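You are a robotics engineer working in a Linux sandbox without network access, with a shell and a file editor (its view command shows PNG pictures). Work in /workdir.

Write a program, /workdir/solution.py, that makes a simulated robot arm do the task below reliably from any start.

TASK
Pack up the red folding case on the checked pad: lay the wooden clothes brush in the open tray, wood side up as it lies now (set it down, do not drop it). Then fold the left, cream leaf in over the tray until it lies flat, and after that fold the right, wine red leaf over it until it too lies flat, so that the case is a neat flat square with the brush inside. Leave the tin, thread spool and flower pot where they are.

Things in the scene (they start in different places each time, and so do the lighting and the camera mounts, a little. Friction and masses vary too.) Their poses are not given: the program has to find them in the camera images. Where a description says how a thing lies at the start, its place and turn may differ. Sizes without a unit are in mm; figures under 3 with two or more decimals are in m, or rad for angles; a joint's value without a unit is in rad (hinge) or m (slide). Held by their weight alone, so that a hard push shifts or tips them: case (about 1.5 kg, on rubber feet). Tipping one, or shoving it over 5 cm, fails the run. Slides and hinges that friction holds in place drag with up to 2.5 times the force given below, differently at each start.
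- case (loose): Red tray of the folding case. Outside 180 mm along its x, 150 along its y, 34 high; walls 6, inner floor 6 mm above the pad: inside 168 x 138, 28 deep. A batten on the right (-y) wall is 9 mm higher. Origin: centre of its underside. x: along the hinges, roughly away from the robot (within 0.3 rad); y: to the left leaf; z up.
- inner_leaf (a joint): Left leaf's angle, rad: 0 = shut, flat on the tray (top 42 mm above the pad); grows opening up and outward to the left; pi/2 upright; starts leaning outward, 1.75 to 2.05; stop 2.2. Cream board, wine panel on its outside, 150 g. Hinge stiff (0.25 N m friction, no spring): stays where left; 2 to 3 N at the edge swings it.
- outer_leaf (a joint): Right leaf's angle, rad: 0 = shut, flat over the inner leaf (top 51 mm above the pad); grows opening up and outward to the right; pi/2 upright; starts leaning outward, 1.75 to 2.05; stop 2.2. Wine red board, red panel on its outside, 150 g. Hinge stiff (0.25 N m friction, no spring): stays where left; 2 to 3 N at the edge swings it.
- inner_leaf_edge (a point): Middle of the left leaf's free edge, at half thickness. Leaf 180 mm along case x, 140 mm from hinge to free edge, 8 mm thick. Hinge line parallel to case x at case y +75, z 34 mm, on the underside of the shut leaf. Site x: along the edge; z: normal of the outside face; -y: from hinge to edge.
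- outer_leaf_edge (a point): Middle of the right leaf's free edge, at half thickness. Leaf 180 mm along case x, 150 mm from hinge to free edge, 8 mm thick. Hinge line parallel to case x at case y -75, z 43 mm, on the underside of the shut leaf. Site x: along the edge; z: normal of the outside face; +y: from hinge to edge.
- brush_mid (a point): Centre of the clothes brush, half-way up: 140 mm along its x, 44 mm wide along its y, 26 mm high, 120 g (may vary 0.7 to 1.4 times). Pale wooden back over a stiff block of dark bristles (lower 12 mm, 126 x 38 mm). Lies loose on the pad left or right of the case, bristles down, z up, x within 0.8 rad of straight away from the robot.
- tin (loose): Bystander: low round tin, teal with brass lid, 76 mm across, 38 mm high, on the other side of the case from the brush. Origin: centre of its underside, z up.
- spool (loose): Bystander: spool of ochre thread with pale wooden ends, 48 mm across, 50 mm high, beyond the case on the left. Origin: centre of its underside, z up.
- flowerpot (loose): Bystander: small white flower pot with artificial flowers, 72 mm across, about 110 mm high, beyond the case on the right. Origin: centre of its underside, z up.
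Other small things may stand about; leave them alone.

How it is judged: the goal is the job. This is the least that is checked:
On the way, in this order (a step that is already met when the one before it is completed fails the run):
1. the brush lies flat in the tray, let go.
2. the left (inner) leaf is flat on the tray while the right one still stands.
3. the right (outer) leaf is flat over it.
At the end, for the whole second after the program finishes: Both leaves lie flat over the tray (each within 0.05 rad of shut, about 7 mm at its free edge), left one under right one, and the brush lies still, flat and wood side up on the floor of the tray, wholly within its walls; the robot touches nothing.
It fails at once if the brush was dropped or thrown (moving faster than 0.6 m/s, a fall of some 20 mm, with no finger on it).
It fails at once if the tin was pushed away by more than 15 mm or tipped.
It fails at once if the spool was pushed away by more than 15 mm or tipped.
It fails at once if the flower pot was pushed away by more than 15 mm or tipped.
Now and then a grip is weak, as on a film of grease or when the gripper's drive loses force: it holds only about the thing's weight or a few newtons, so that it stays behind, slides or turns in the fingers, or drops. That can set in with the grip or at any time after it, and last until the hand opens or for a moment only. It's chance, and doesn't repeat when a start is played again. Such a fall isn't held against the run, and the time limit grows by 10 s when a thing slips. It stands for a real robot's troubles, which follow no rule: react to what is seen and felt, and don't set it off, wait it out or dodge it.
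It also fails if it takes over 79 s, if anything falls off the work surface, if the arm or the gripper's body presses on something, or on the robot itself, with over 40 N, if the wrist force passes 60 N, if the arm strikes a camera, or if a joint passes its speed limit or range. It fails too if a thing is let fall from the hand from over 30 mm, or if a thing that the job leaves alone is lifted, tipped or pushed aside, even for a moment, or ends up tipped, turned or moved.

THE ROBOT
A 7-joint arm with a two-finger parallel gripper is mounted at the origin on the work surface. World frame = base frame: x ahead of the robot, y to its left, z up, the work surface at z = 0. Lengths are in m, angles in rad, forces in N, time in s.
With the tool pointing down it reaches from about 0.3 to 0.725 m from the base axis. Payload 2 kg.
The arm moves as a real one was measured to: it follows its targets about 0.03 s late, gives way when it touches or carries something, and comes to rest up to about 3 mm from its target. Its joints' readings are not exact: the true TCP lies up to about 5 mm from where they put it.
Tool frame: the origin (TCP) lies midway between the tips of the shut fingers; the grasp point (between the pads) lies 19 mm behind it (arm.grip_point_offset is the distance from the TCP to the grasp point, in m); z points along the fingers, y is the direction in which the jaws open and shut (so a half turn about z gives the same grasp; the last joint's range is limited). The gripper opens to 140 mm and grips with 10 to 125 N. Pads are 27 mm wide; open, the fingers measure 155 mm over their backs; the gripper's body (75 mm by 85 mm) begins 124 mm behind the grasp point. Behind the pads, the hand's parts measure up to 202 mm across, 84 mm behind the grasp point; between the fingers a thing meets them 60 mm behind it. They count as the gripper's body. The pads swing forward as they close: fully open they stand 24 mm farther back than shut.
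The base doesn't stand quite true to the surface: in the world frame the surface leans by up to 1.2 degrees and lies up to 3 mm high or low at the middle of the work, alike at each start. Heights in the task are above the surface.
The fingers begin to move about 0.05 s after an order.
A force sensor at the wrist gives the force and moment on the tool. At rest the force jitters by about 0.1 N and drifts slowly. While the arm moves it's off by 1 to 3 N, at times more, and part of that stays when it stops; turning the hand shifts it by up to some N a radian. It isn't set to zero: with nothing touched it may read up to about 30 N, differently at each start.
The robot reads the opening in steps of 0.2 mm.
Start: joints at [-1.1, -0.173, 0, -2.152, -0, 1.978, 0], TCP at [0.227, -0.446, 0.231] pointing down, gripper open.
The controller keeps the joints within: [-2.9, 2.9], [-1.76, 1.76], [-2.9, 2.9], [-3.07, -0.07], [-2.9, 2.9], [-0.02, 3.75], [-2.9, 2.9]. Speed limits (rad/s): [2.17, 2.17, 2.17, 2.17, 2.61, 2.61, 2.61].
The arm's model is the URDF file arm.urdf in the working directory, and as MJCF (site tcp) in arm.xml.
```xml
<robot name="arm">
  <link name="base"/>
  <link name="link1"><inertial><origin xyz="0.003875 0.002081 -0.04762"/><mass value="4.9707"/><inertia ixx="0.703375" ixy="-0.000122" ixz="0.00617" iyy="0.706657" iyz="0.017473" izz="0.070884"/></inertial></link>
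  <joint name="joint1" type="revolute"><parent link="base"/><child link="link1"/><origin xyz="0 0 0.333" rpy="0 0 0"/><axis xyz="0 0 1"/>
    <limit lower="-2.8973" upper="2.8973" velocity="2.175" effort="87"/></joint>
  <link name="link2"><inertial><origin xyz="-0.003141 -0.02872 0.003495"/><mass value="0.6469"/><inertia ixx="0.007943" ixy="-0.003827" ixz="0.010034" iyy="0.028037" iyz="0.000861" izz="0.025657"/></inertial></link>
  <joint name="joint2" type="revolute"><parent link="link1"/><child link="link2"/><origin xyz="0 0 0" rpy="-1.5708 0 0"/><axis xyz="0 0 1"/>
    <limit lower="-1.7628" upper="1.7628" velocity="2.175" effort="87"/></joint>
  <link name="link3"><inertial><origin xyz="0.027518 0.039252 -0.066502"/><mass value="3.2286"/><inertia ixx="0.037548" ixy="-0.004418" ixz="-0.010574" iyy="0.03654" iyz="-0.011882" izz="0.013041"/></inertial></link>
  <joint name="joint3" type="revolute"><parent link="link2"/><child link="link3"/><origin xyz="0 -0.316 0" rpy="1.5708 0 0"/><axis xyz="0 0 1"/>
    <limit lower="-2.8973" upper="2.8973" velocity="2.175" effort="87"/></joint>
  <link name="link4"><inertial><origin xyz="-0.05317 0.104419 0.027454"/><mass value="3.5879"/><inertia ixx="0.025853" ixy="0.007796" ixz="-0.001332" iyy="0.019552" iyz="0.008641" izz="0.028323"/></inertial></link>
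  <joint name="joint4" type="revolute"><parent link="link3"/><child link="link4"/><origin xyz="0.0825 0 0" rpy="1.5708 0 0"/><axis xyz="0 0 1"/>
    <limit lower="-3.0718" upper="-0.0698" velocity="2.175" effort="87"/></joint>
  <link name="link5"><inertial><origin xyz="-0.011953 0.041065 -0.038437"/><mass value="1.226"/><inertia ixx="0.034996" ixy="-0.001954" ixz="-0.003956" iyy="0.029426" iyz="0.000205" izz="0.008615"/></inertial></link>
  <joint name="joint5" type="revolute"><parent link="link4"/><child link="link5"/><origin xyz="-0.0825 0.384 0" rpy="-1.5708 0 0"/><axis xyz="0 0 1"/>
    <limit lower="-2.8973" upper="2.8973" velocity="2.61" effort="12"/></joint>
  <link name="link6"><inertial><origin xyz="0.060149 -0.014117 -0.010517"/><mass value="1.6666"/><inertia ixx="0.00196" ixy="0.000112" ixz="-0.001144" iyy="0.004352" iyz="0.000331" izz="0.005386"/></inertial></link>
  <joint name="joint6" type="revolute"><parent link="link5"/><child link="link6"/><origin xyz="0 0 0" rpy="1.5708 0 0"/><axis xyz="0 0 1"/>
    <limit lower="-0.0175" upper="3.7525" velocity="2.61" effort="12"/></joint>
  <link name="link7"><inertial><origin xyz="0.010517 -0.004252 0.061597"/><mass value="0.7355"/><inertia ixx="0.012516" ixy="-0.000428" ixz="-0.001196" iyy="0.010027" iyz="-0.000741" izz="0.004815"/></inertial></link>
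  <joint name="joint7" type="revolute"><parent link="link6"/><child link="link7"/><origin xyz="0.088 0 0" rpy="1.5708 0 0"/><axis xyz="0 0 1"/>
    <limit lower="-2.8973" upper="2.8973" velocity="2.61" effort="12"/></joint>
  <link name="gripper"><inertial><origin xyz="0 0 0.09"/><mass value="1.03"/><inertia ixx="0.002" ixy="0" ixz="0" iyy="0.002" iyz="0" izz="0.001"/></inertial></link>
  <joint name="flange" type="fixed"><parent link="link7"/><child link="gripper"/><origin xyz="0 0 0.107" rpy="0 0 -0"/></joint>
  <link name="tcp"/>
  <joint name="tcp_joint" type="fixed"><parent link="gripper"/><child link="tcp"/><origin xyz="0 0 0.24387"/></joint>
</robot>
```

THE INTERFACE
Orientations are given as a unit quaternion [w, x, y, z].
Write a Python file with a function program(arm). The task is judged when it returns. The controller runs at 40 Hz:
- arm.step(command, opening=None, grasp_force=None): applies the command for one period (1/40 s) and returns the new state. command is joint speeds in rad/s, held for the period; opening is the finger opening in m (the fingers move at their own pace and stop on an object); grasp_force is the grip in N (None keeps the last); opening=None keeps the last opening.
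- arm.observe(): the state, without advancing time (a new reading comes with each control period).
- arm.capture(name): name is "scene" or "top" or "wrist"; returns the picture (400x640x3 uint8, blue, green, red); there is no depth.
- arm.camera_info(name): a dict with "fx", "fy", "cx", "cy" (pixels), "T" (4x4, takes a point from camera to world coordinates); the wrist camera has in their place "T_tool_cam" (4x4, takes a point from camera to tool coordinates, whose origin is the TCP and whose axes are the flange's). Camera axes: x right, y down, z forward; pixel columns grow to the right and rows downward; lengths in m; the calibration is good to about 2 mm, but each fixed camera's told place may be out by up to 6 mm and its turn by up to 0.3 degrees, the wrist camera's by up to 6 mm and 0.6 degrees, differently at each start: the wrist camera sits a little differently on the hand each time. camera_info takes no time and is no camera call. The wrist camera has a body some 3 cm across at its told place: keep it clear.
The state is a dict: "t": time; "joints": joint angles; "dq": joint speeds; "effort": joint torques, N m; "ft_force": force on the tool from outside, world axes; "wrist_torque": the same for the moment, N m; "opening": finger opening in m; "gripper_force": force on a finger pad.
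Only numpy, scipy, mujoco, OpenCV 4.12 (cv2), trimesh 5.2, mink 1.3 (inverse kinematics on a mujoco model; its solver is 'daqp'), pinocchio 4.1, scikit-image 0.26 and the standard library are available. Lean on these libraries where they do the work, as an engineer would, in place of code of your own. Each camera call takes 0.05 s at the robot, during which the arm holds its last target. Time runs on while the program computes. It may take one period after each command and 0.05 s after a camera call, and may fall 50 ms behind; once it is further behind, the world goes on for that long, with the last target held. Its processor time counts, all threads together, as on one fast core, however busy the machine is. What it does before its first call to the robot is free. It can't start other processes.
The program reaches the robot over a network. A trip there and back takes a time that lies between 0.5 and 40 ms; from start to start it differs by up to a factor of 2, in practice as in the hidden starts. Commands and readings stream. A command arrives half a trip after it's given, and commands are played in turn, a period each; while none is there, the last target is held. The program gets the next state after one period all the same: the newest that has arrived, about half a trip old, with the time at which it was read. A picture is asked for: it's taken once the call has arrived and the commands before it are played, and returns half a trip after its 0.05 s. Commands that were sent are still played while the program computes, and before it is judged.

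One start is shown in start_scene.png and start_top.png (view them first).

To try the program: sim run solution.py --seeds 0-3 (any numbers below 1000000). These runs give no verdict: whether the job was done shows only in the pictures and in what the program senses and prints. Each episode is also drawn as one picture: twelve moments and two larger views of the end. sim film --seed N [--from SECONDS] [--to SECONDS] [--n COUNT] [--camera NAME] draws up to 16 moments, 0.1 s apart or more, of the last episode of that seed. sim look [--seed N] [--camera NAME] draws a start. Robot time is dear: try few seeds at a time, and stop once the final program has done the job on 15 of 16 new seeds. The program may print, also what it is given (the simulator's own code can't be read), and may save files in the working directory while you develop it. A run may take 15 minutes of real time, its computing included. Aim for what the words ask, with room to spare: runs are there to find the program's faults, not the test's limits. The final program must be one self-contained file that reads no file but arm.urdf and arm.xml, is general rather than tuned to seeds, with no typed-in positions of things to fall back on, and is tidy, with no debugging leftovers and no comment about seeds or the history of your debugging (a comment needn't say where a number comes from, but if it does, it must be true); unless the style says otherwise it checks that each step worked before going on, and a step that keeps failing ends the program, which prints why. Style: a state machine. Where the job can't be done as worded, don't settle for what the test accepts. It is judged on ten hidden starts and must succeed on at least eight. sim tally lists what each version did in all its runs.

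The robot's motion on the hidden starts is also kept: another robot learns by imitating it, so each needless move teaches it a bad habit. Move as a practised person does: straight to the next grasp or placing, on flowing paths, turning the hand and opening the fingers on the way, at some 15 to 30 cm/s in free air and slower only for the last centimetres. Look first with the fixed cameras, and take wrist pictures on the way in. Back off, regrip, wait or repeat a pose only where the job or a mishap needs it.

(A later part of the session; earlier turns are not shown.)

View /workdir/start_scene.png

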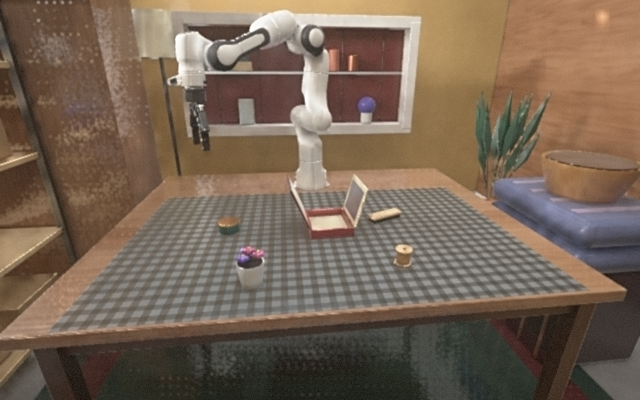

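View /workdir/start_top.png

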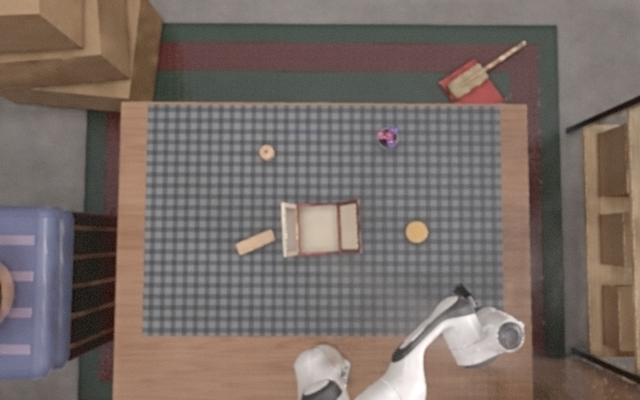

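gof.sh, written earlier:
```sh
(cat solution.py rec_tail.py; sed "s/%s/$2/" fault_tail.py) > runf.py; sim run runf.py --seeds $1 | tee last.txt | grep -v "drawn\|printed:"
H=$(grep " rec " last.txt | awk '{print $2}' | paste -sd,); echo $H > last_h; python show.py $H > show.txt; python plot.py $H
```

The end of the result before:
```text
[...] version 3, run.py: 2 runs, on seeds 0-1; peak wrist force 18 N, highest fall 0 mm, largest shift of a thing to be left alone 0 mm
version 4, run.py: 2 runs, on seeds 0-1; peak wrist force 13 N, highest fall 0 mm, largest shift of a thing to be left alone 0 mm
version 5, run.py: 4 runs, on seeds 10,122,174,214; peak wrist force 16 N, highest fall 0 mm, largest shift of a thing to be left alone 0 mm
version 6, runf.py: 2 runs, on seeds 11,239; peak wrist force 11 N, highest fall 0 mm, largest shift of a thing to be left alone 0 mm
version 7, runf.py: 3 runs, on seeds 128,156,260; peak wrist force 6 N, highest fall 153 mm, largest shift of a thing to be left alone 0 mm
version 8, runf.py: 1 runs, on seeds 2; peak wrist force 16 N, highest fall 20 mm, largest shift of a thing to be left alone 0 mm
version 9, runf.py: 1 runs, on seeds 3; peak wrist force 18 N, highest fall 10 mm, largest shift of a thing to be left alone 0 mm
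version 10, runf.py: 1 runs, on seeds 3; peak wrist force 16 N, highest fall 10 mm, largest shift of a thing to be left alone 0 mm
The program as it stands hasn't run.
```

```bash
cd /workdir && cat fault_tail.py; bash gof.sh 128,156,260 "(0.95,1.55)"; ls -t pics | head
```

```text

# ---- development only: let go of the brush once, a set time into the carry
FAULTS = %s
_step = Rec.step; F = dict(t=None, n=0)
_carry = Job.carry
def carry(self):
    if F['t'] is None:
        F['t'] = self.robot.state['t'] + FAULTS[int(self.world.brush[1] > 0)]
    return _carry(self)
Job.carry = carry
def step(s, c, o=None, f=None):
    if F['t'] is not None and REC['steps'][-1][2]['t'] > F['t'] and F['n'] < 9:
        F['n'] += 1
        return dict(_step(s, c, 0.05, f), opening=0.0424)
    return _step(s, c, o, f)
Rec.step = step
seed 128: ran (42.18 s, 1.23 s of it while the program computed)
  peaks (forces smoothed over 0.04 s; joint_speed as a share of its limit): {'wrist_N': 11.73, 'joint_speed': 0.57}
      0.0 approach tilt [0. 0.] z -0.7
      3.5 carry load [0.    0.    0.007 0.    0.    0.   ]
    5.0 s, carry: the brush slipped from the fingers.
      5.0 find_brush in case [-0.158 -0.372  0.013 -0.226 -0.     3.142]
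      5.8 approach tilt [0. 0.] z -0.7
      8.4 turn_end_over_end [1.75 1.97]
      25.4 find_brush in case [-0.24  -0.388  0.013  0.989  0.     0.   ]
      25.9 approach tilt [0. 0.] z -0.7
      28.1 carry load [0.001 0.    0.007 0.    0.    0.   ]
      31.1 place in case [0.001 0.002 0.019 0.018 0.    0.   ] overhang -0.013 touch -1.3
      32.4 fold_left seat 3.0 pitch -0.04
      36.0 fold_right seat 2.9 pitch 0.00
    The brush is packed and the case is shut.
    rec fda9e1
seed 156: ran (31.95 s, 1.77 s of it while the program computed)
  peaks (forces smoothed over 0.04 s; joint_speed as a share of its limit): {'wrist_N': 14.56, 'joint_speed': 0.53}
      0.0 approach tilt [0. 0.] z -0.3
      3.9 carry load [0.    0.    0.007 0.    0.    0.   ]
    5.5 s, carry: the brush slipped from the fingers.
      5.5 find_brush in case [-0.094 -0.006  0.022  1.597  0.     1.571]
      6.2 approach tilt [0. 0.] z 8.7
    8.5 s, approach: the brush is not where it was expected.
      8.5 find_brush in case [ 0.148 -0.082  0.013 -0.688  0.     3.142]
      9.2 approach tilt [0. 0.] z -0.3
      11.9 approach tilt [0.12 0.  ] z -0.3
      14.9 carry load [ 0.001  0.     0.006  0.    -0.12   0.   ]
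    15.5 s, carry: the brush slipped from the fingers.
      15.5 find_brush in case [ 0.149 -0.141  0.013  0.477  0.     0.   ]
      16.5 approach tilt [0.12 0.  ] z -0.3
      18.4 carry load [ 0.002  0.     0.006  0.    -0.12  -0.   ]
      20.8 place in case [ 0.001  0.     0.019 -0.003  0.     0.   ] overhang -0.013 touch -0.3
      22.1 fold_left seat 4.2 pitch 0.00
      25.7 fold_right seat 3.9 pitch 0.00
    The brush is packed and the case is shut.
    rec 06fe86
seed 260: ran (41.56 s, 1.69 s of it while the program computed)
  peaks (forces smoothed over 0.04 s; joint_speed as a share of its limit): {'wrist_N': 11.13, 'joint_speed': 0.6}
      0.0 approach tilt [-0.24  0.  ] z 0.3
      5.5 carry load [-0.001  0.     0.005  0.     0.24  -0.   ]
    7.6 s, carry: the brush slipped from the fingers.
      7.6 find_brush in case [ 0.026  0.032  0.044 -2.914  0.245  1.571]
      8.4 approach tilt [-0.24  0.  ] z 15.3
      9.4 approach tilt [-0.12  0.  ] z 15.3
      11.3 roll_upright [1.91 1.77]
      17.4 find_brush in case [-0.353  0.244  0.022 -2.303  0.     1.571]
      17.8 approach tilt [0. 0.] z 9.3
      19.9 roll_upright [1.91 1.77]
      24.7 find_brush in case [-0.355  0.238  0.013  0.855  0.     0.   ]
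      25.2 approach tilt [0. 0.] z 0.3
      27.2 carry load [-0.001  0.     0.007  0.     0.     0.   ]
      30.0 place in case [ 0.001  0.     0.019 -0.017  0.     0.   ] overhang -0.013 touch -3.2
      31.3 fold_left seat 2.7 pitch -0.08
      35.5 fold_right seat 2.1 pitch 0.00
    The brush is packed and the case is shut.
    rec fc7613
3 run
film_34_260.png
film_34_156.png
film_34_128.png
film_31_3.png
film_30_3.png
film_29_2.png
part_0_128.png
film_28_260.png
film_28_156.png
film_28_128.png
```

View /workdir/pics/film_34_156.png

View /workdir/pics/film_34_260.png

View /workdir/w.png

View /workdir/p.png

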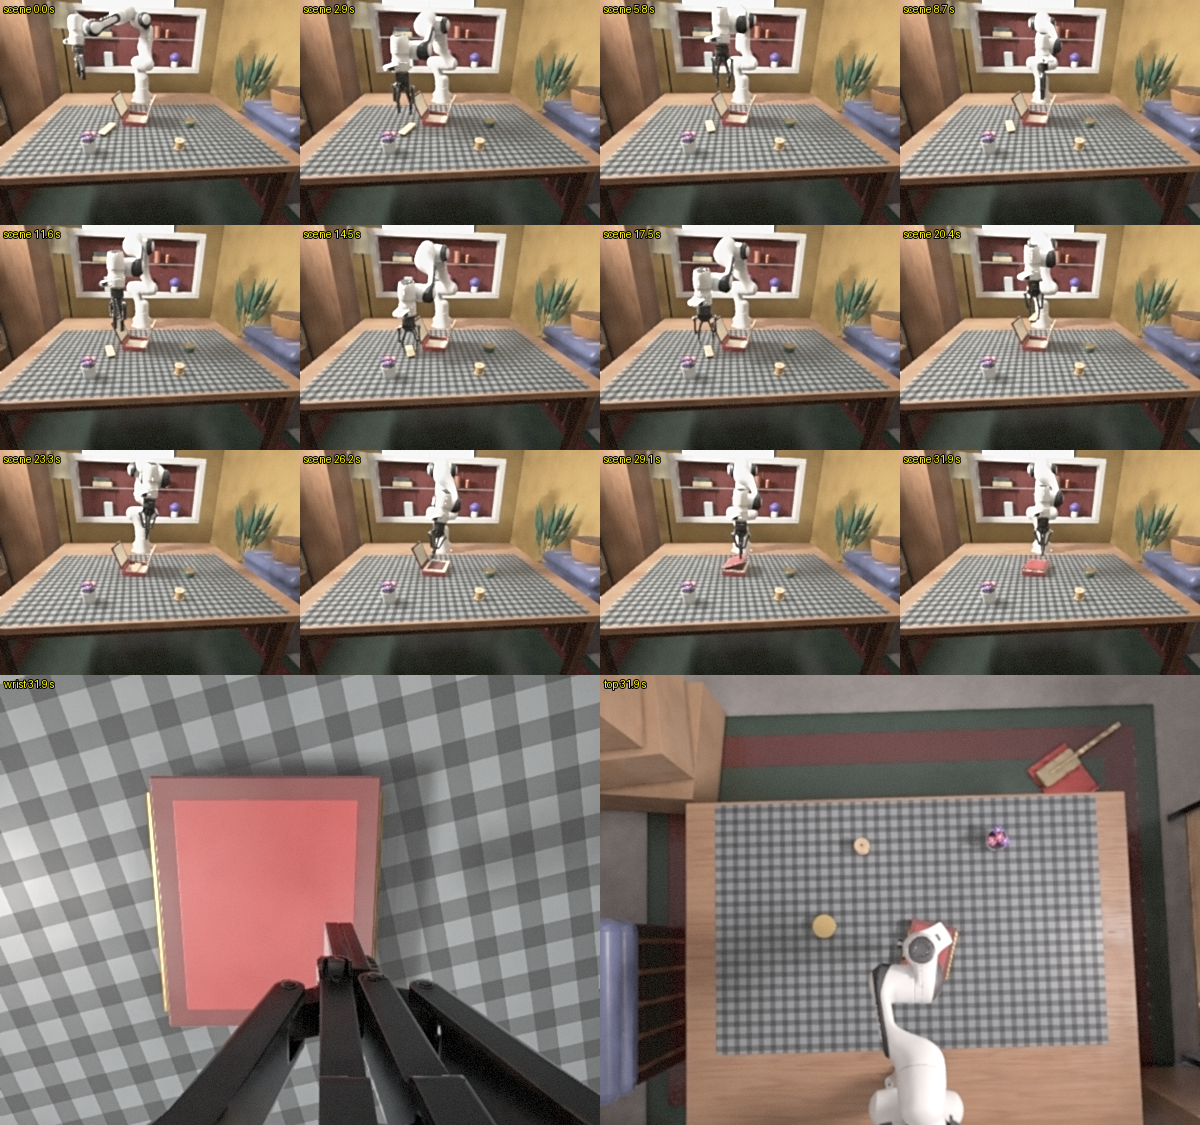

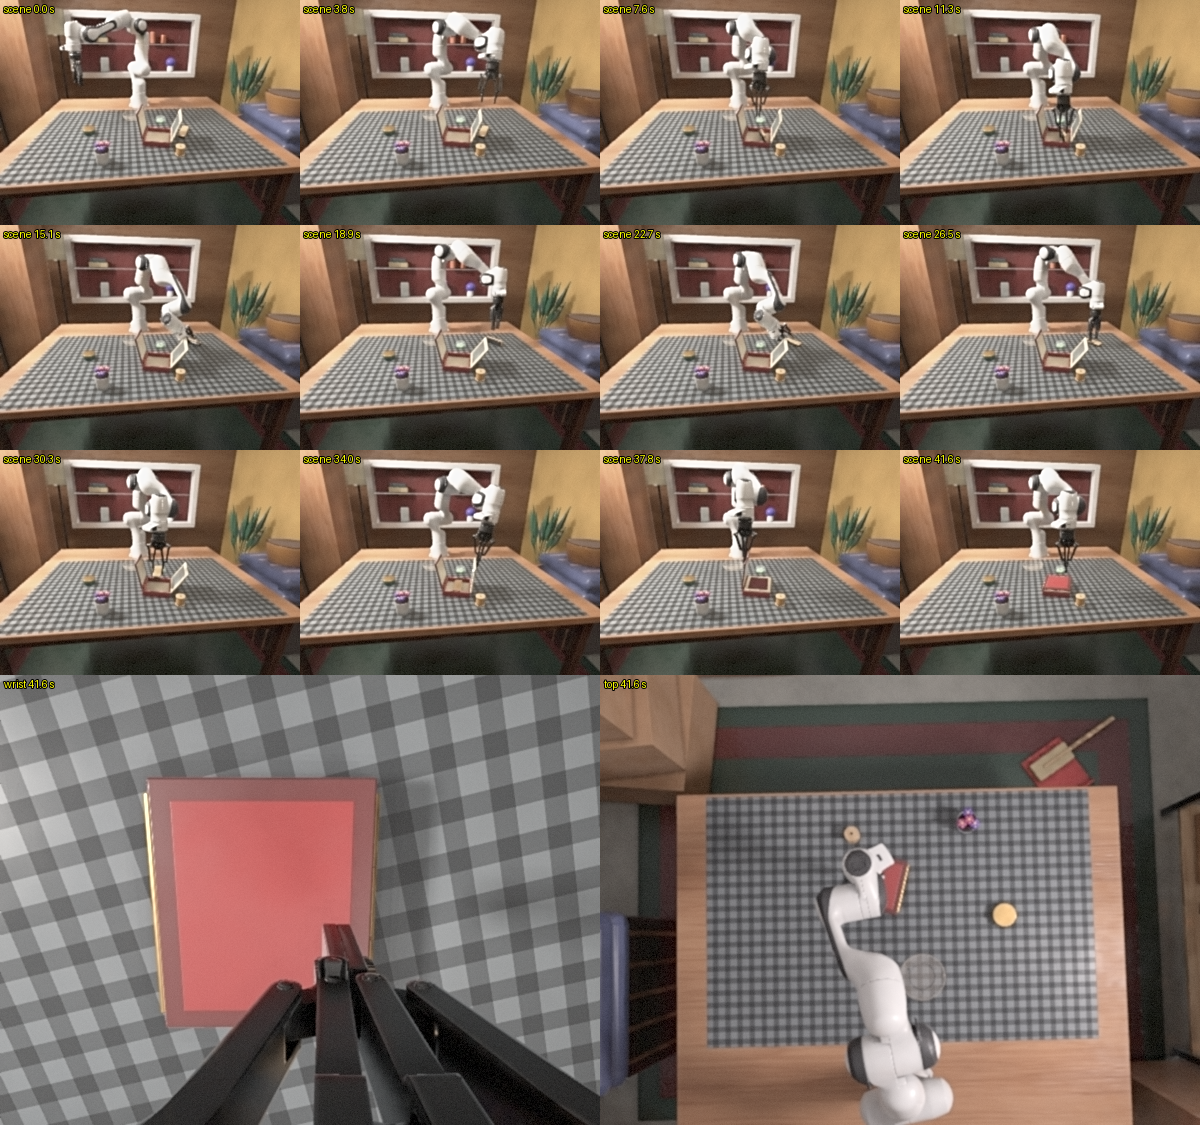

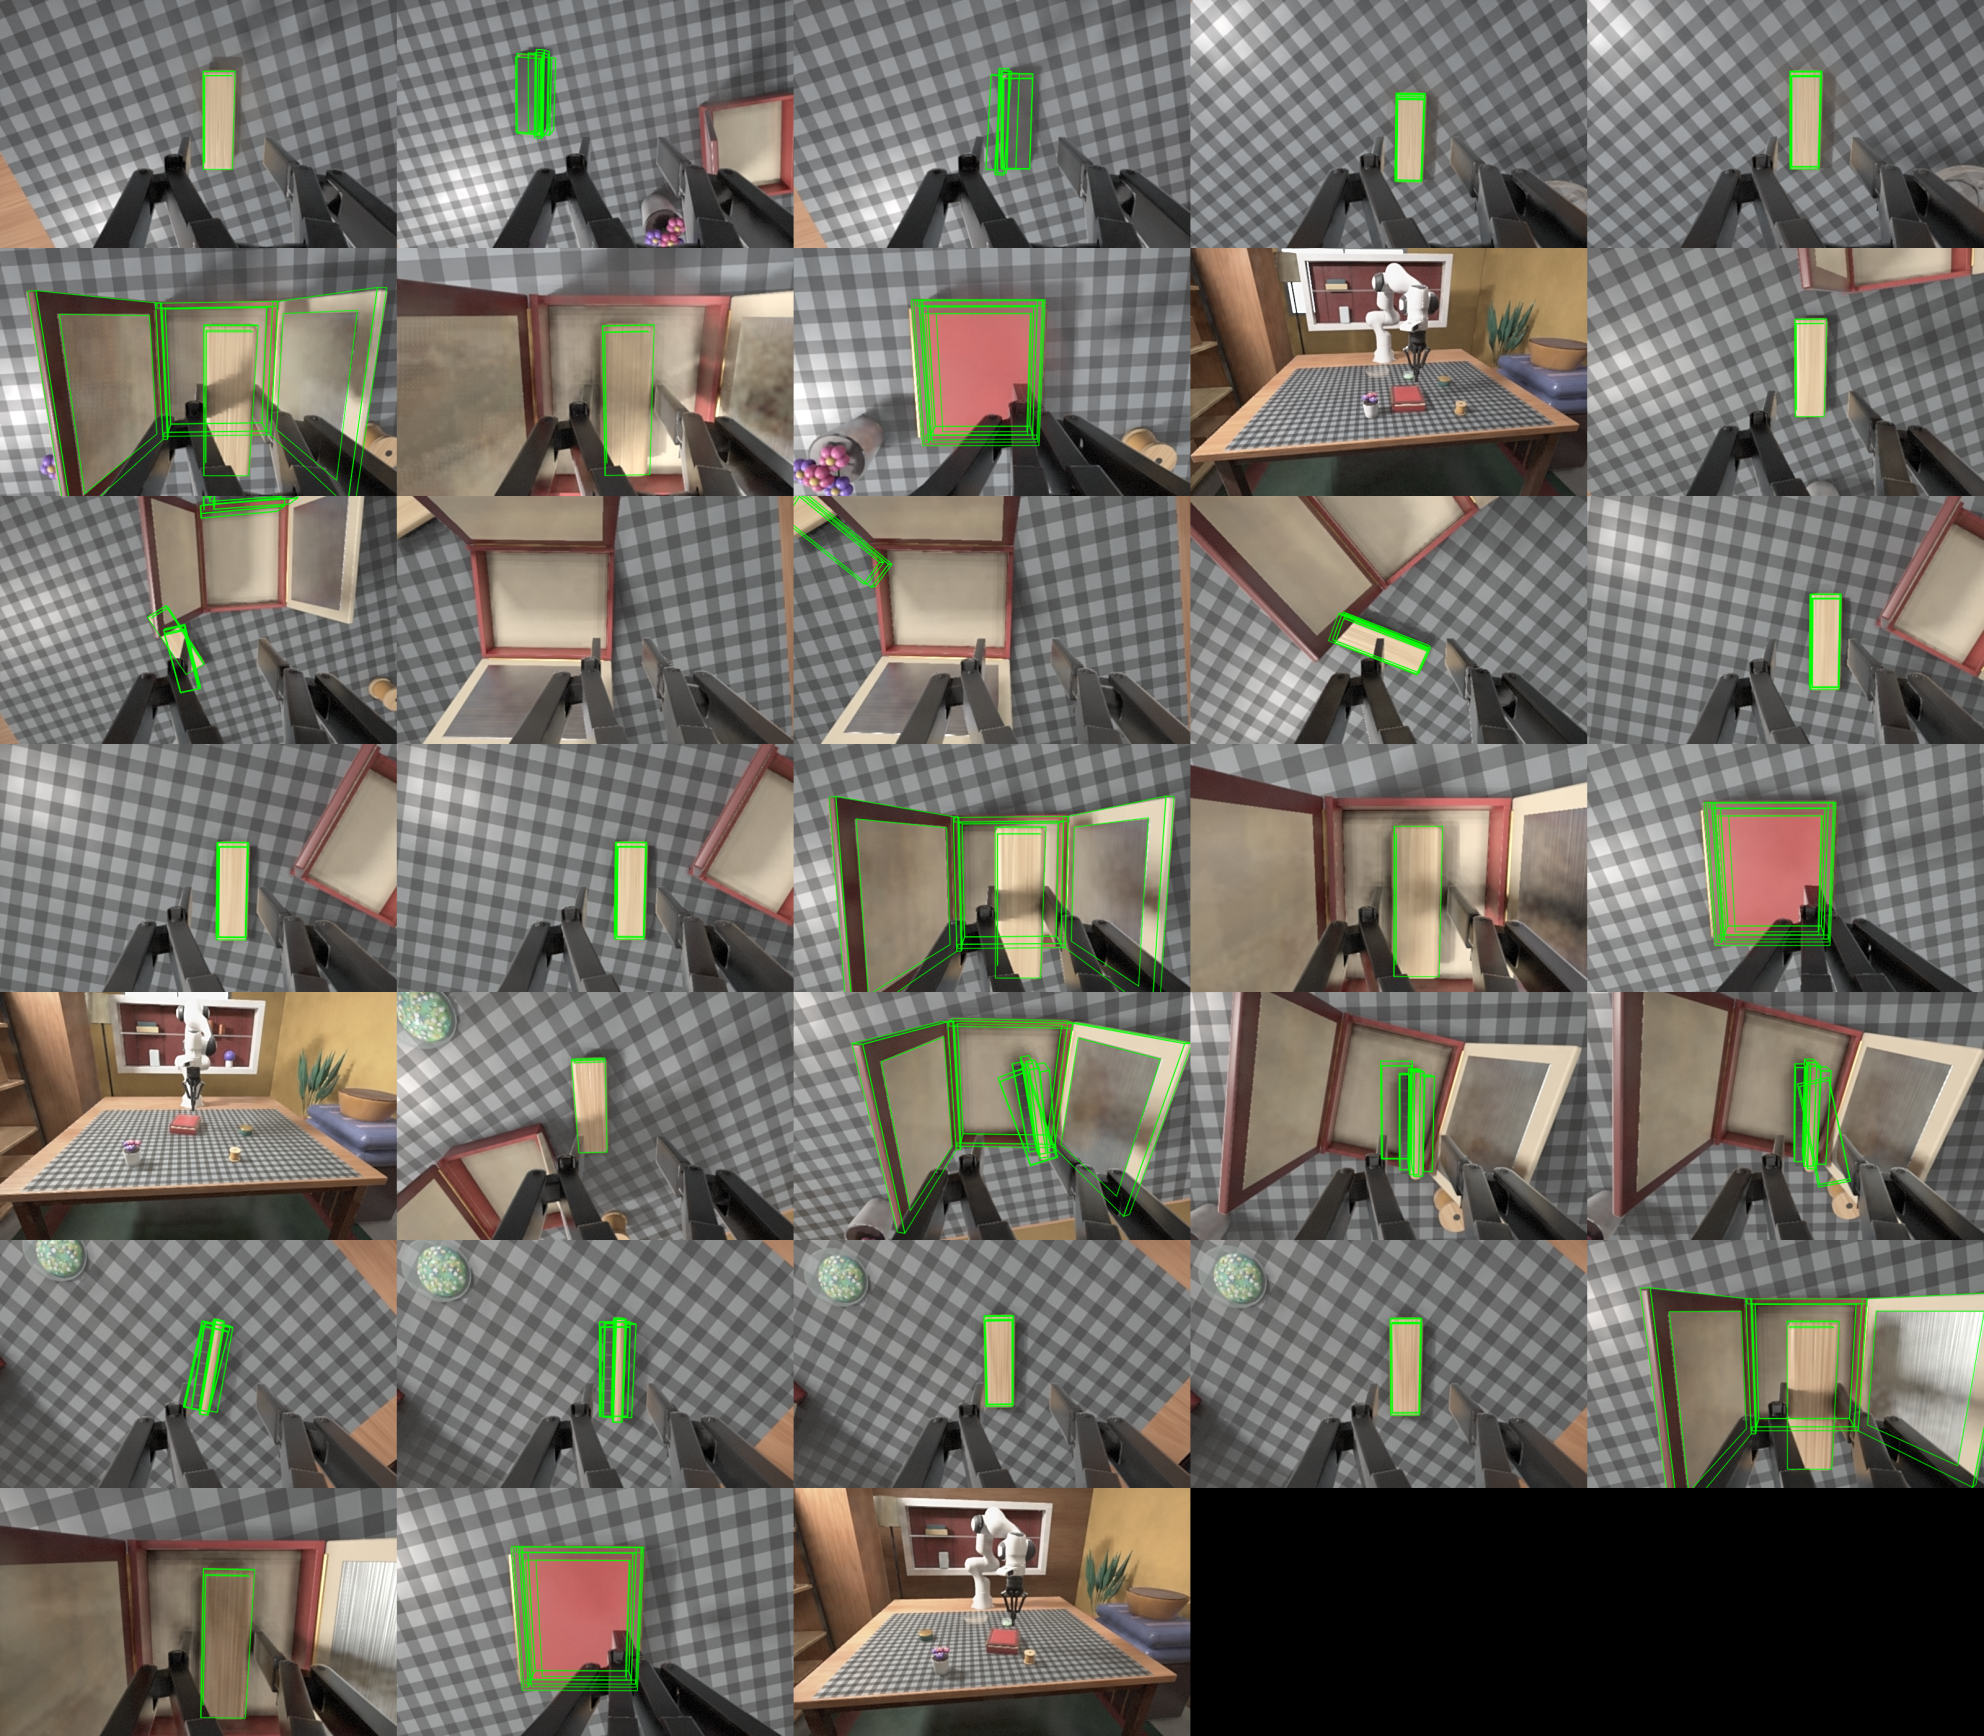

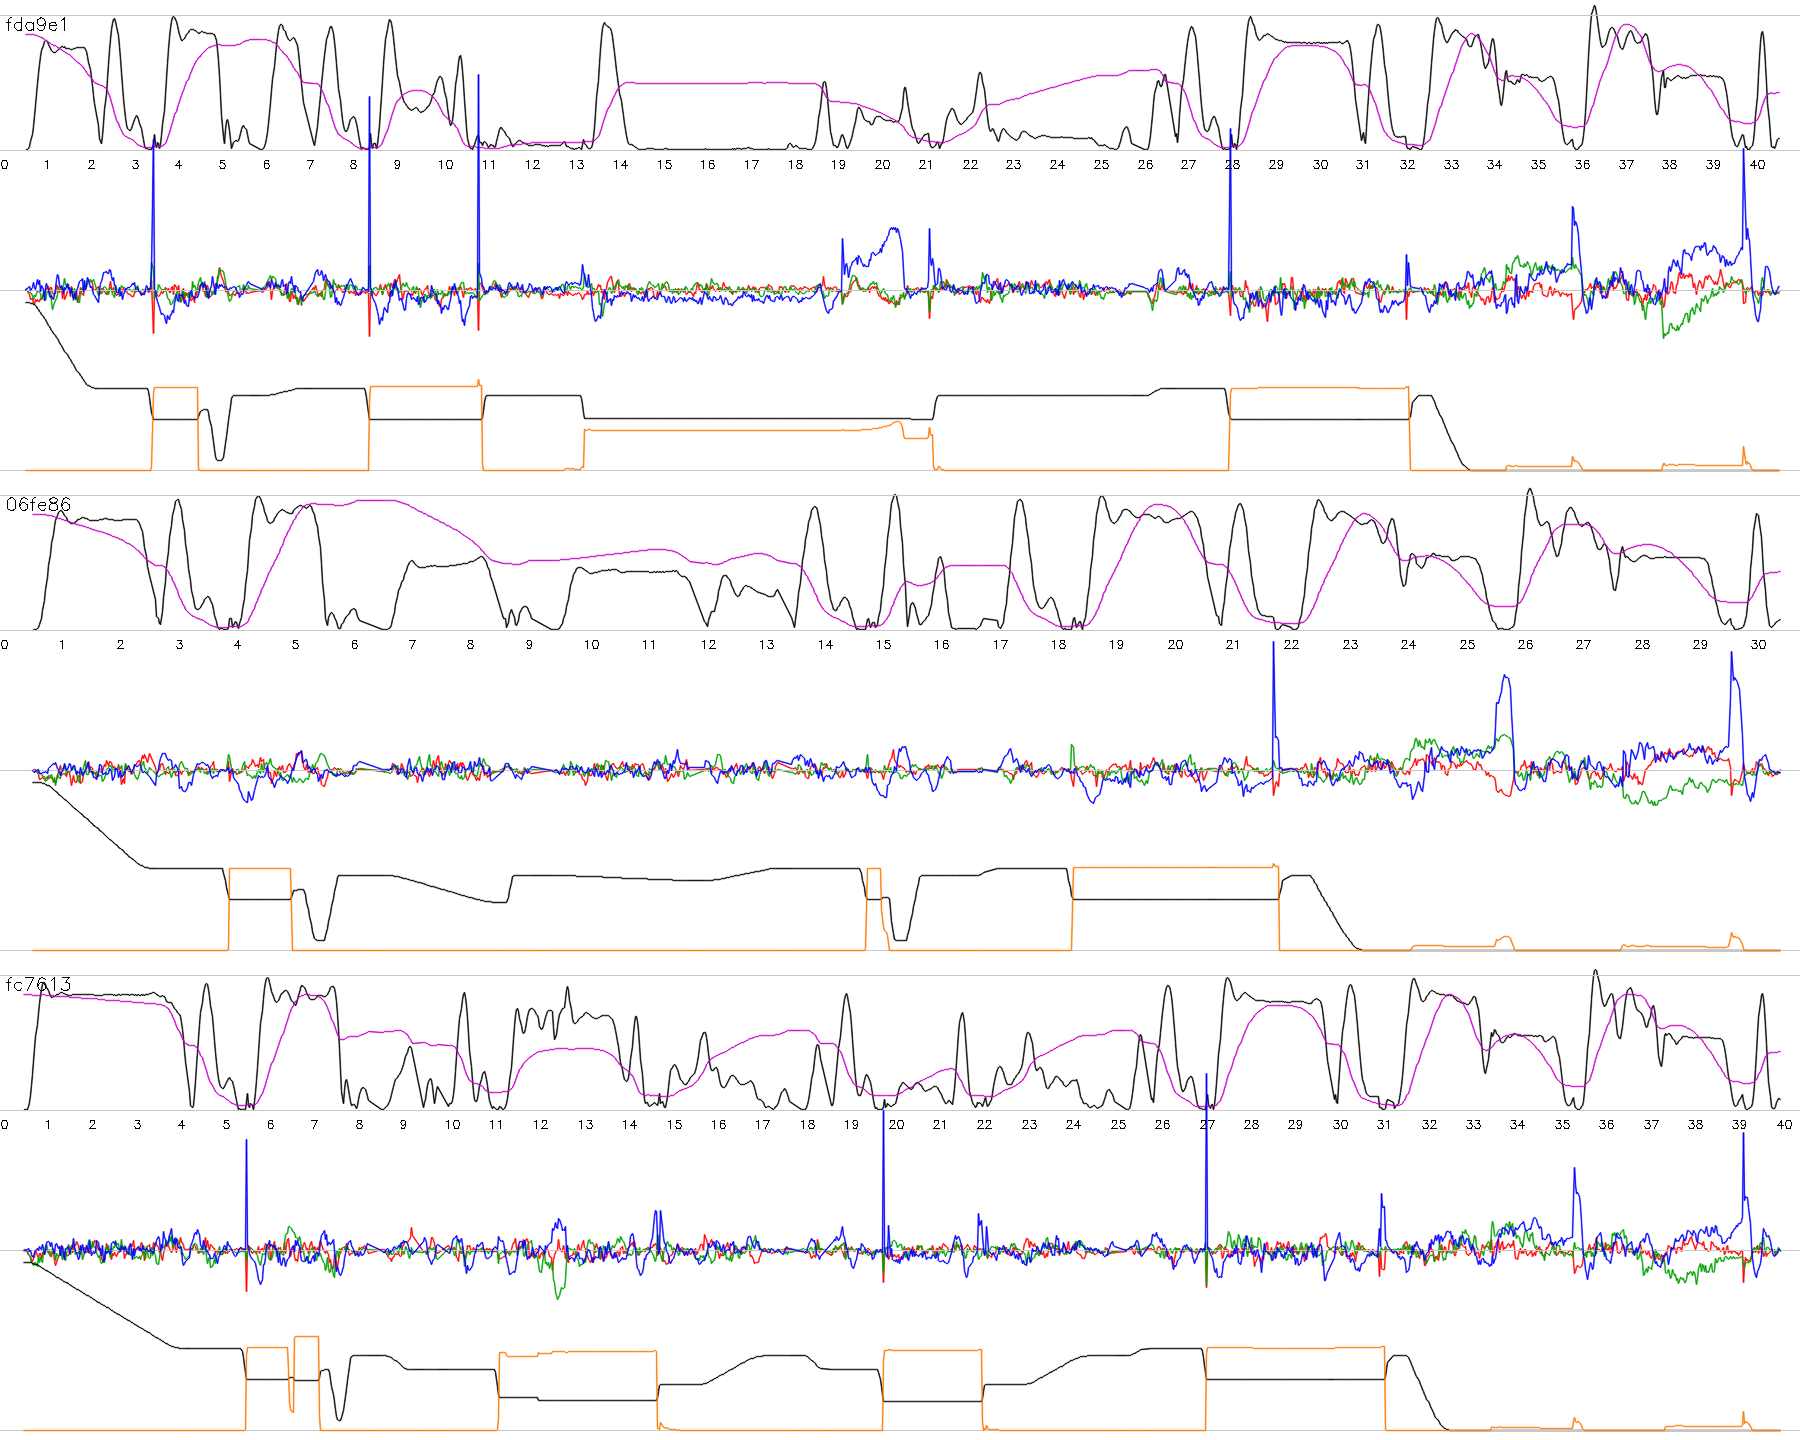

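```bash
cd /workdir && cat t10.py; ls keep; cp data/r_06fe86.pkl keep/f156b.pkl; cp data/r_fc7613.pkl keep/f260b.pkl; cp data/r_fda9e1.pkl keep/f128b.pkl; python - <<'E'
import pickle,numpy as np
np.set_printoptions(suppress=True,precision=3,linewidth=160)
for h in ('06fe86','fc7613'):
    R=pickle.load(open(f'data/r_{h}.pkl','rb'))
    for f in R['fits']:
        print(h,f['pic'],round(R['pics'][f['pic']]['after']['t'],1),f['p'], f['col'][1:4].round(0).tolist() if len(f['p'])==6 else '')
E
```

```text
from dev import *
import solution as S,sys
bm=S.best_match
def spy(*a):
    r=bm(*a);print(round(float(r[0]),2),end=' ');return r
ims=[]
for f in sorted(glob.glob('keep/r_*.pkl')):
    R=pickle.load(open(f,'rb'));P=R['pics'];S.best_match=bm;v,c,b=top(P[0]['im'],P[0]['info']);j=Job.__new__(Job);j.world=w=v.world
    M=P[1]['info']['T_tool_cam'].copy();M[:3,3]+=mount_error(View(P[1]['im'],P[1]['info'],M),.14)
    def wv(p):
        T=fk(.5*(p['before']['joints']+p['after']['joints']));return View(p['im'],p['info'],T@M).without(apply(T,finger_faces(p['after']['opening'])),2),T
    r=j.fit_brush(wv(P[2])[0],b).params;w.case[:4]=pose_of(frame(*r)@np.linalg.inv(frame(*b))@frame(*c[:4]))[:4];S.best_match=spy
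    for p in [p for p in P[2:] if p['name']=='wrist'][1:7]:
        v,T=wv(p)
        if np.linalg.norm(T[:2,3]-w.case[:2])<.08:j.measure_case(v)
        t=time.time();r=j.recognise_brush(v,T[:2,3],.25);print(f,r,round(time.time()-t,2))
        ims.append(p['im'] if r is None else draw(v,brush_faces(r)))
cv2.imwrite('w.png',cv2.resize(grid(ims,5),None,fx=.62,fy=.62,interpolation=cv2.INTER_AREA))
r_06fe86.pkl
r_ce3080.pkl
r_f20e92.pkl
r_fc7613.pkl
r_fda9e1.pkl
06fe86 0 0.1 [ 0.434 -0.067  0.    -0.255  1.803  1.998] [[20.0, 29.0, 56.0], [36.0, 29.0, 39.0], [16.0, 26.0, 69.0]]
06fe86 0 0.1 [ 0.577 -0.245  0.013 -0.38   0.     0.     0.433 -0.069  0.    -0.255  1.813  1.986] 
06fe86 2 2.6 [ 0.573 -0.233  0.013 -0.376  0.     0.   ] [[0.0, 0.0, 0.0], [0.0, 0.0, 0.0], [25.0, 48.0, 60.0]]
06fe86 3 6.2 [ 0.535 -0.226  0.013  0.239 -0.     0.   ] [[0.0, 0.0, 0.0], [18.0, 28.0, 14.0], [23.0, 44.0, 58.0]]
06fe86 3 6.2 [ 0.337 -0.039  0.022  1.346 -0.     1.571] [[0.0, 0.0, 0.0], [2.0, 3.0, 16.0], [22.0, 36.0, 36.0]]
06fe86 3 6.2 [ 0.337 -0.039  0.022  1.346 -0.     1.571] [[0.0, 0.0, 0.0], [1.0, 0.0, 22.0], [36.0, 26.0, 28.0]]
06fe86 3 6.2 [ 0.335 -0.023  0.056  4.468 -0.     1.571] [[58.0, 32.0, 29.0], [2.0, 3.0, 16.0], [22.0, 36.0, 36.0]]
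06fe86 3 6.2 [ 0.335 -0.023  0.056  4.468 -0.     1.571] [[59.0, 32.0, 28.0], [2.0, 1.0, 22.0], [-5.0, -3.0, 34.0]]
06fe86 3 6.2 [ 0.579 -0.229  0.013 -0.084 -0.     3.142] [[24.0, 46.0, 59.0], [2.0, 3.0, 16.0], [22.0, 36.0, 36.0]]
06fe86 3 6.2 [ 0.579 -0.229  0.013 -0.084 -0.     3.142] [[25.0, 45.0, 59.0], [6.0, 10.0, 25.0], [1.0, 3.0, 28.0]]
06fe86 5 9.2 [ 0.552 -0.174  0.013 -0.94  -0.     3.142] [[3.0, 5.0, 33.0], [2.0, 3.0, 16.0], [22.0, 36.0, 36.0]]
06fe86 5 9.2 [ 0.552 -0.174  0.013 -0.94  -0.     3.142] [[3.0, 6.0, 33.0], [16.0, 17.0, 35.0], [33.0, 28.0, 30.0]]
06fe86 6 11.9 [ 0.538 -0.224  0.013  0.243 -0.     0.   ] [[0.0, 0.0, 0.0], [16.0, 22.0, 13.0], [24.0, 45.0, 60.0]]
06fe86 6 11.9 [ 0.541 -0.223  0.013  0.25  -0.     3.142] [[25.0, 46.0, 62.0], [2.0, 3.0, 16.0], [22.0, 36.0, 36.0]]
06fe86 6 11.9 [ 0.541 -0.223  0.013  0.25  -0.     3.142] [[25.0, 46.0, 61.0], [24.0, 42.0, 46.0], [12.0, 19.0, 24.0]]
06fe86 7 13.4 [ 0.536 -0.223  0.013  0.234 -0.     0.   ] [[0.0, 0.0, 0.0], [0.0, 0.0, 0.0], [26.0, 48.0, 59.0]]
06fe86 7 13.4 [ 0.536 -0.223  0.013  0.236 -0.     3.142] [[26.0, 49.0, 60.0], [2.0, 3.0, 16.0], [22.0, 36.0, 36.0]]
06fe86 7 13.4 [ 0.536 -0.222  0.013  0.236 -0.     3.142] [[26.0, 48.0, 60.0], [22.0, 44.0, 66.0], [24.0, 44.0, 57.0]]
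06fe86 8 16.5 [ 0.538 -0.231  0.013  0.225 -0.     0.   ] [[0.0, 0.0, 0.0], [0.0, 0.0, 0.0], [25.0, 48.0, 60.0]]
06fe86 8 16.5 [ 0.539 -0.231  0.013  0.229 -0.     3.142] [[26.0, 49.0, 61.0], [2.0, 3.0, 16.0], [22.0, 36.0, 36.0]]
06fe86 8 16.5 [ 0.539 -0.231  0.013  0.229 -0.     3.142] [[26.0, 49.0, 60.0], [24.0, 47.0, 67.0], [25.0, 45.0, 58.0]]
06fe86 9 16.9 [ 0.538 -0.232  0.013  0.223 -0.     0.   ] [[0.0, 0.0, 0.0], [0.0, 0.0, 0.0], [25.0, 48.0, 59.0]]
06fe86 9 16.9 [ 0.539 -0.231  0.013  0.224 -0.     3.142] [[26.0, 49.0, 60.0], [2.0, 3.0, 16.0], [22.0, 36.0, 36.0]]
06fe86 9 16.9 [ 0.539 -0.231  0.013  0.224 -0.     3.142] [[26.0, 48.0, 60.0], [23.0, 46.0, 67.0], [25.0, 45.0, 58.0]]
06fe86 10 20.8 [ 0.002 -0.001  0.011  0.    -0.05  -0.   ] [[0.0, 0.0, 0.0], [0.0, 0.0, 0.0], [24.0, 45.0, 57.0]]
06fe86 10 20.8 [ 0.43  -0.059 -0.    -0.243  1.84   2.004] [[11.0, 22.0, 37.0], [49.0, 33.0, 27.0], [15.0, 30.0, 55.0]]
06fe86 11 22.1 [ 0.43  -0.059  0.019 -0.246 -0.     0.   ] [[0.0, 0.0, 0.0], [0.0, 0.0, 0.0], [23.0, 42.0, 49.0]]
06fe86 12 30.6 [ 0.43  -0.061 -0.    -0.243  0.     0.   ] [[0.0, 0.0, 0.0], [0.0, 0.0, 0.0], [0.0, 0.0, 0.0]]
fc7613 0 0.1 [ 0.628  0.07   0.    -0.256  1.906  1.788] [[17.0, 24.0, 44.0], [31.0, 25.0, 29.0], [17.0, 27.0, 63.0]]
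fc7613 0 0.1 [ 0.57   0.244  0.013 -0.522  0.     0.     0.628  0.07   0.    -0.251  1.898  1.788] 
fc7613 2 4.2 [ 0.574  0.241  0.013 -0.49   0.     0.   ] [[0.0, 0.0, 0.0], [0.0, 0.0, 0.0], [31.0, 48.0, 52.0]]
fc7613 3 8.4 [ 0.632  0.068  0.    -0.238  1.913  1.769] [[13.0, 25.0, 40.0], [44.0, 28.0, 25.0], [17.0, 33.0, 59.0]]
fc7613 3 8.4 [ 0.673  0.11   0.028 -0.044 -0.     1.571] [[0.0, 0.0, 0.0], [2.0, 3.0, 16.0], [22.0, 36.0, 36.0]]
fc7613 3 8.4 [ 0.673  0.11   0.028 -0.044 -0.     1.571] [[0.0, 0.0, 0.0], [14.0, 22.0, 32.0], [28.0, 45.0, 48.0]]
fc7613 3 8.4 [ 0.665  0.093  0.028  3.131 -0.     1.571] [[12.0, 15.0, 22.0], [2.0, 3.0, 16.0], [22.0, 36.0, 36.0]]
fc7613 3 8.4 [ 0.665  0.094  0.028  3.131 -0.     1.571] [[7.0, 9.0, 19.0], [5.0, 6.0, 20.0], [28.0, 44.0, 46.0]]
fc7613 3 8.4 [ 0.677  0.089  0.038  0.157 -0.291  3.142] [[13.0, 19.0, 32.0], [2.0, 3.0, 16.0], [22.0, 36.0, 36.0]]
fc7613 3 8.4 [ 0.677  0.089  0.038  0.157 -0.291  3.142] [[13.0, 21.0, 33.0], [7.0, 15.0, 27.0], [15.0, 26.0, 35.0]]
fc7613 4 9.4 [ 0.664  0.112  0.028  0.001 -0.     1.571] [[0.0, 0.0, 0.0], [2.0, 3.0, 16.0], [22.0, 36.0, 36.0]]
fc7613 4 9.4 [ 0.664  0.111  0.028  0.001 -0.     1.571] [[0.0, 0.0, 0.0], [14.0, 20.0, 29.0], [27.0, 43.0, 45.0]]
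fc7613 4 9.4 [ 0.661  0.094  0.028  3.134 -0.     1.571] [[9.0, 15.0, 24.0], [2.0, 3.0, 16.0], [22.0, 36.0, 36.0]]
fc7613 4 9.4 [ 0.661  0.095  0.028  3.134 -0.     1.571] [[6.0, 7.0, 17.0], [4.0, 6.0, 20.0], [28.0, 43.0, 45.0]]
fc7613 4 9.4 [ 0.651  0.077  0.019 -0.016 -0.     3.142] [[10.0, 17.0, 28.0], [2.0, 3.0, 16.0], [22.0, 36.0, 36.0]]
fc7613 4 9.4 [ 0.651  0.077  0.019 -0.016 -0.     3.142] [[10.0, 16.0, 28.0], [10.0, 26.0, 45.0], [15.0, 27.0, 38.0]]
fc7613 5 9.9 [ 0.667  0.112  0.028 -0.01  -0.     1.571] [[0.0, 0.0, 0.0], [2.0, 3.0, 16.0], [22.0, 36.0, 36.0]]
fc7613 5 9.9 [ 0.667  0.112  0.028 -0.01  -0.     1.571] [[0.0, 0.0, 0.0], [14.0, 21.0, 29.0], [26.0, 42.0, 45.0]]
fc7613 5 9.9 [ 0.662  0.095  0.028  3.13  -0.     1.571] [[10.0, 11.0, 15.0], [2.0, 3.0, 16.0], [22.0, 36.0, 36.0]]
fc7613 5 9.9 [ 0.662  0.095  0.028  3.13  -0.     1.571] [[4.0, 7.0, 15.0], [4.0, 6.0, 19.0], [27.0, 43.0, 44.0]]
fc7613 5 9.9 [ 0.683  0.12   0.045  0.205 -0.381  3.142] [[19.0, 28.0, 34.0], [2.0, 3.0, 16.0], [22.0, 36.0, 36.0]]
fc7613 5 9.9 [ 0.683  0.12   0.045  0.205 -0.381  3.142] [[20.0, 29.0, 34.0], [0.0, 0.0, 0.0], [18.0, 29.0, 38.0]]
fc7613 6 17.8 [ 0.34   0.399  0.022  0.602 -0.     1.571] [[0.0, 0.0, 0.0], [2.0, 3.0, 16.0], [22.0, 36.0, 36.0]]
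fc7613 6 17.8 [ 0.34   0.399  0.022  0.602 -0.     1.571] [[0.0, 0.0, 0.0], [1.0, 3.0, 22.0], [29.0, 46.0, 49.0]]
fc7613 6 17.8 [ 0.347  0.389  0.022  3.743 -0.     1.571] [[2.0, 3.0, 57.0], [2.0, 3.0, 16.0], [22.0, 36.0, 36.0]]
fc7613 6 17.8 [ 0.347  0.389  0.022  3.743 -0.     1.571] [[-0.0, -1.0, 44.0], [5.0, 7.0, 26.0], [31.0, 48.0, 50.0]]
fc7613 6 17.8 [ 0.353  0.392  0.013  0.539 -0.     3.142] [[12.0, 19.0, 33.0], [2.0, 3.0, 16.0], [22.0, 36.0, 36.0]]
fc7613 6 17.8 [ 0.353  0.392  0.013  0.539 -0.     3.142] [[13.0, 20.0, 33.0], [-2.0, -2.0, 27.0], [4.0, 6.0, 29.0]]
fc7613 7 18.6 [ 0.34   0.4    0.022  0.601 -0.     1.571] [[0.0, 0.0, 0.0], [2.0, 3.0, 16.0], [22.0, 36.0, 36.0]]
fc7613 7 18.6 [ 0.34   0.4    0.022  0.601 -0.     1.571] [[0.0, 0.0, 0.0], [1.0, 2.0, 22.0], [29.0, 45.0, 48.0]]
fc7613 7 18.6 [ 0.348  0.389  0.022  3.743 -0.     1.571] [[1.0, 3.0, 55.0], [2.0, 3.0, 16.0], [22.0, 36.0, 36.0]]
fc7613 7 18.6 [ 0.348  0.389  0.022  3.743 -0.     1.571] [[-0.0, -0.0, 44.0], [5.0, 6.0, 26.0], [31.0, 48.0, 51.0]]
fc7613 7 18.6 [ 0.351  0.394  0.013  0.616 -0.     3.142] [[11.0, 17.0, 33.0], [2.0, 3.0, 16.0], [22.0, 36.0, 36.0]]
fc7613 7 18.6 [ 0.351  0.394  0.013  0.616 -0.     3.142] [[12.0, 18.0, 33.0], [-5.0, -8.0, 29.0], [4.0, 6.0, 34.0]]
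fc7613 8 25.2 [ 0.343  0.383  0.013  0.617 -0.     0.   ] [[0.0, 0.0, 0.0], [0.0, 0.0, 0.0], [32.0, 50.0, 53.0]]
fc7613 8 25.2 [ 0.344  0.384  0.013  0.624 -0.     3.142] [[33.0, 51.0, 53.0], [2.0, 3.0, 16.0], [22.0, 36.0, 36.0]]
fc7613 8 25.2 [ 0.344  0.384  0.013  0.624 -0.     3.142] [[33.0, 50.0, 53.0], [33.0, 51.0, 56.0], [32.0, 50.0, 54.0]]
fc7613 9 25.8 [ 0.344  0.383  0.013  0.615 -0.     0.   ] [[0.0, 0.0, 0.0], [0.0, 0.0, 0.0], [32.0, 50.0, 52.0]]
fc7613 9 25.8 [ 0.344  0.383  0.013  0.619 -0.     3.142] [[32.0, 51.0, 52.0], [2.0, 3.0, 16.0], [22.0, 36.0, 36.0]]
fc7613 9 25.8 [ 0.344  0.383  0.013  0.619 -0.     3.142] [[32.0, 51.0, 53.0], [33.0, 53.0, 54.0], [31.0, 49.0, 57.0]]
fc7613 10 30.0 [-0.001 -0.001  0.011  0.     0.032  0.   ] [[0.0, 0.0, 0.0], [0.0, 0.0, 0.0], [30.0, 46.0, 48.0]]
fc7613 10 30.0 [ 0.631  0.07   0.    -0.237  2.17   1.817] [[13.0, 22.0, 32.0], [49.0, 31.0, 23.0], [15.0, 31.0, 57.0]]
fc7613 11 31.3 [ 0.632  0.07   0.019 -0.253 -0.     0.   ] [[0.0, 0.0, 0.0], [0.0, 0.0, 0.0], [23.0, 34.0, 31.0]]
fc7613 12 40.1 [ 0.631  0.068  0.    -0.241  0.     0.   ] [[0.0, 0.0, 0.0], [0.0, 0.0, 0.0], [0.0, 0.0, 0.0]]
```

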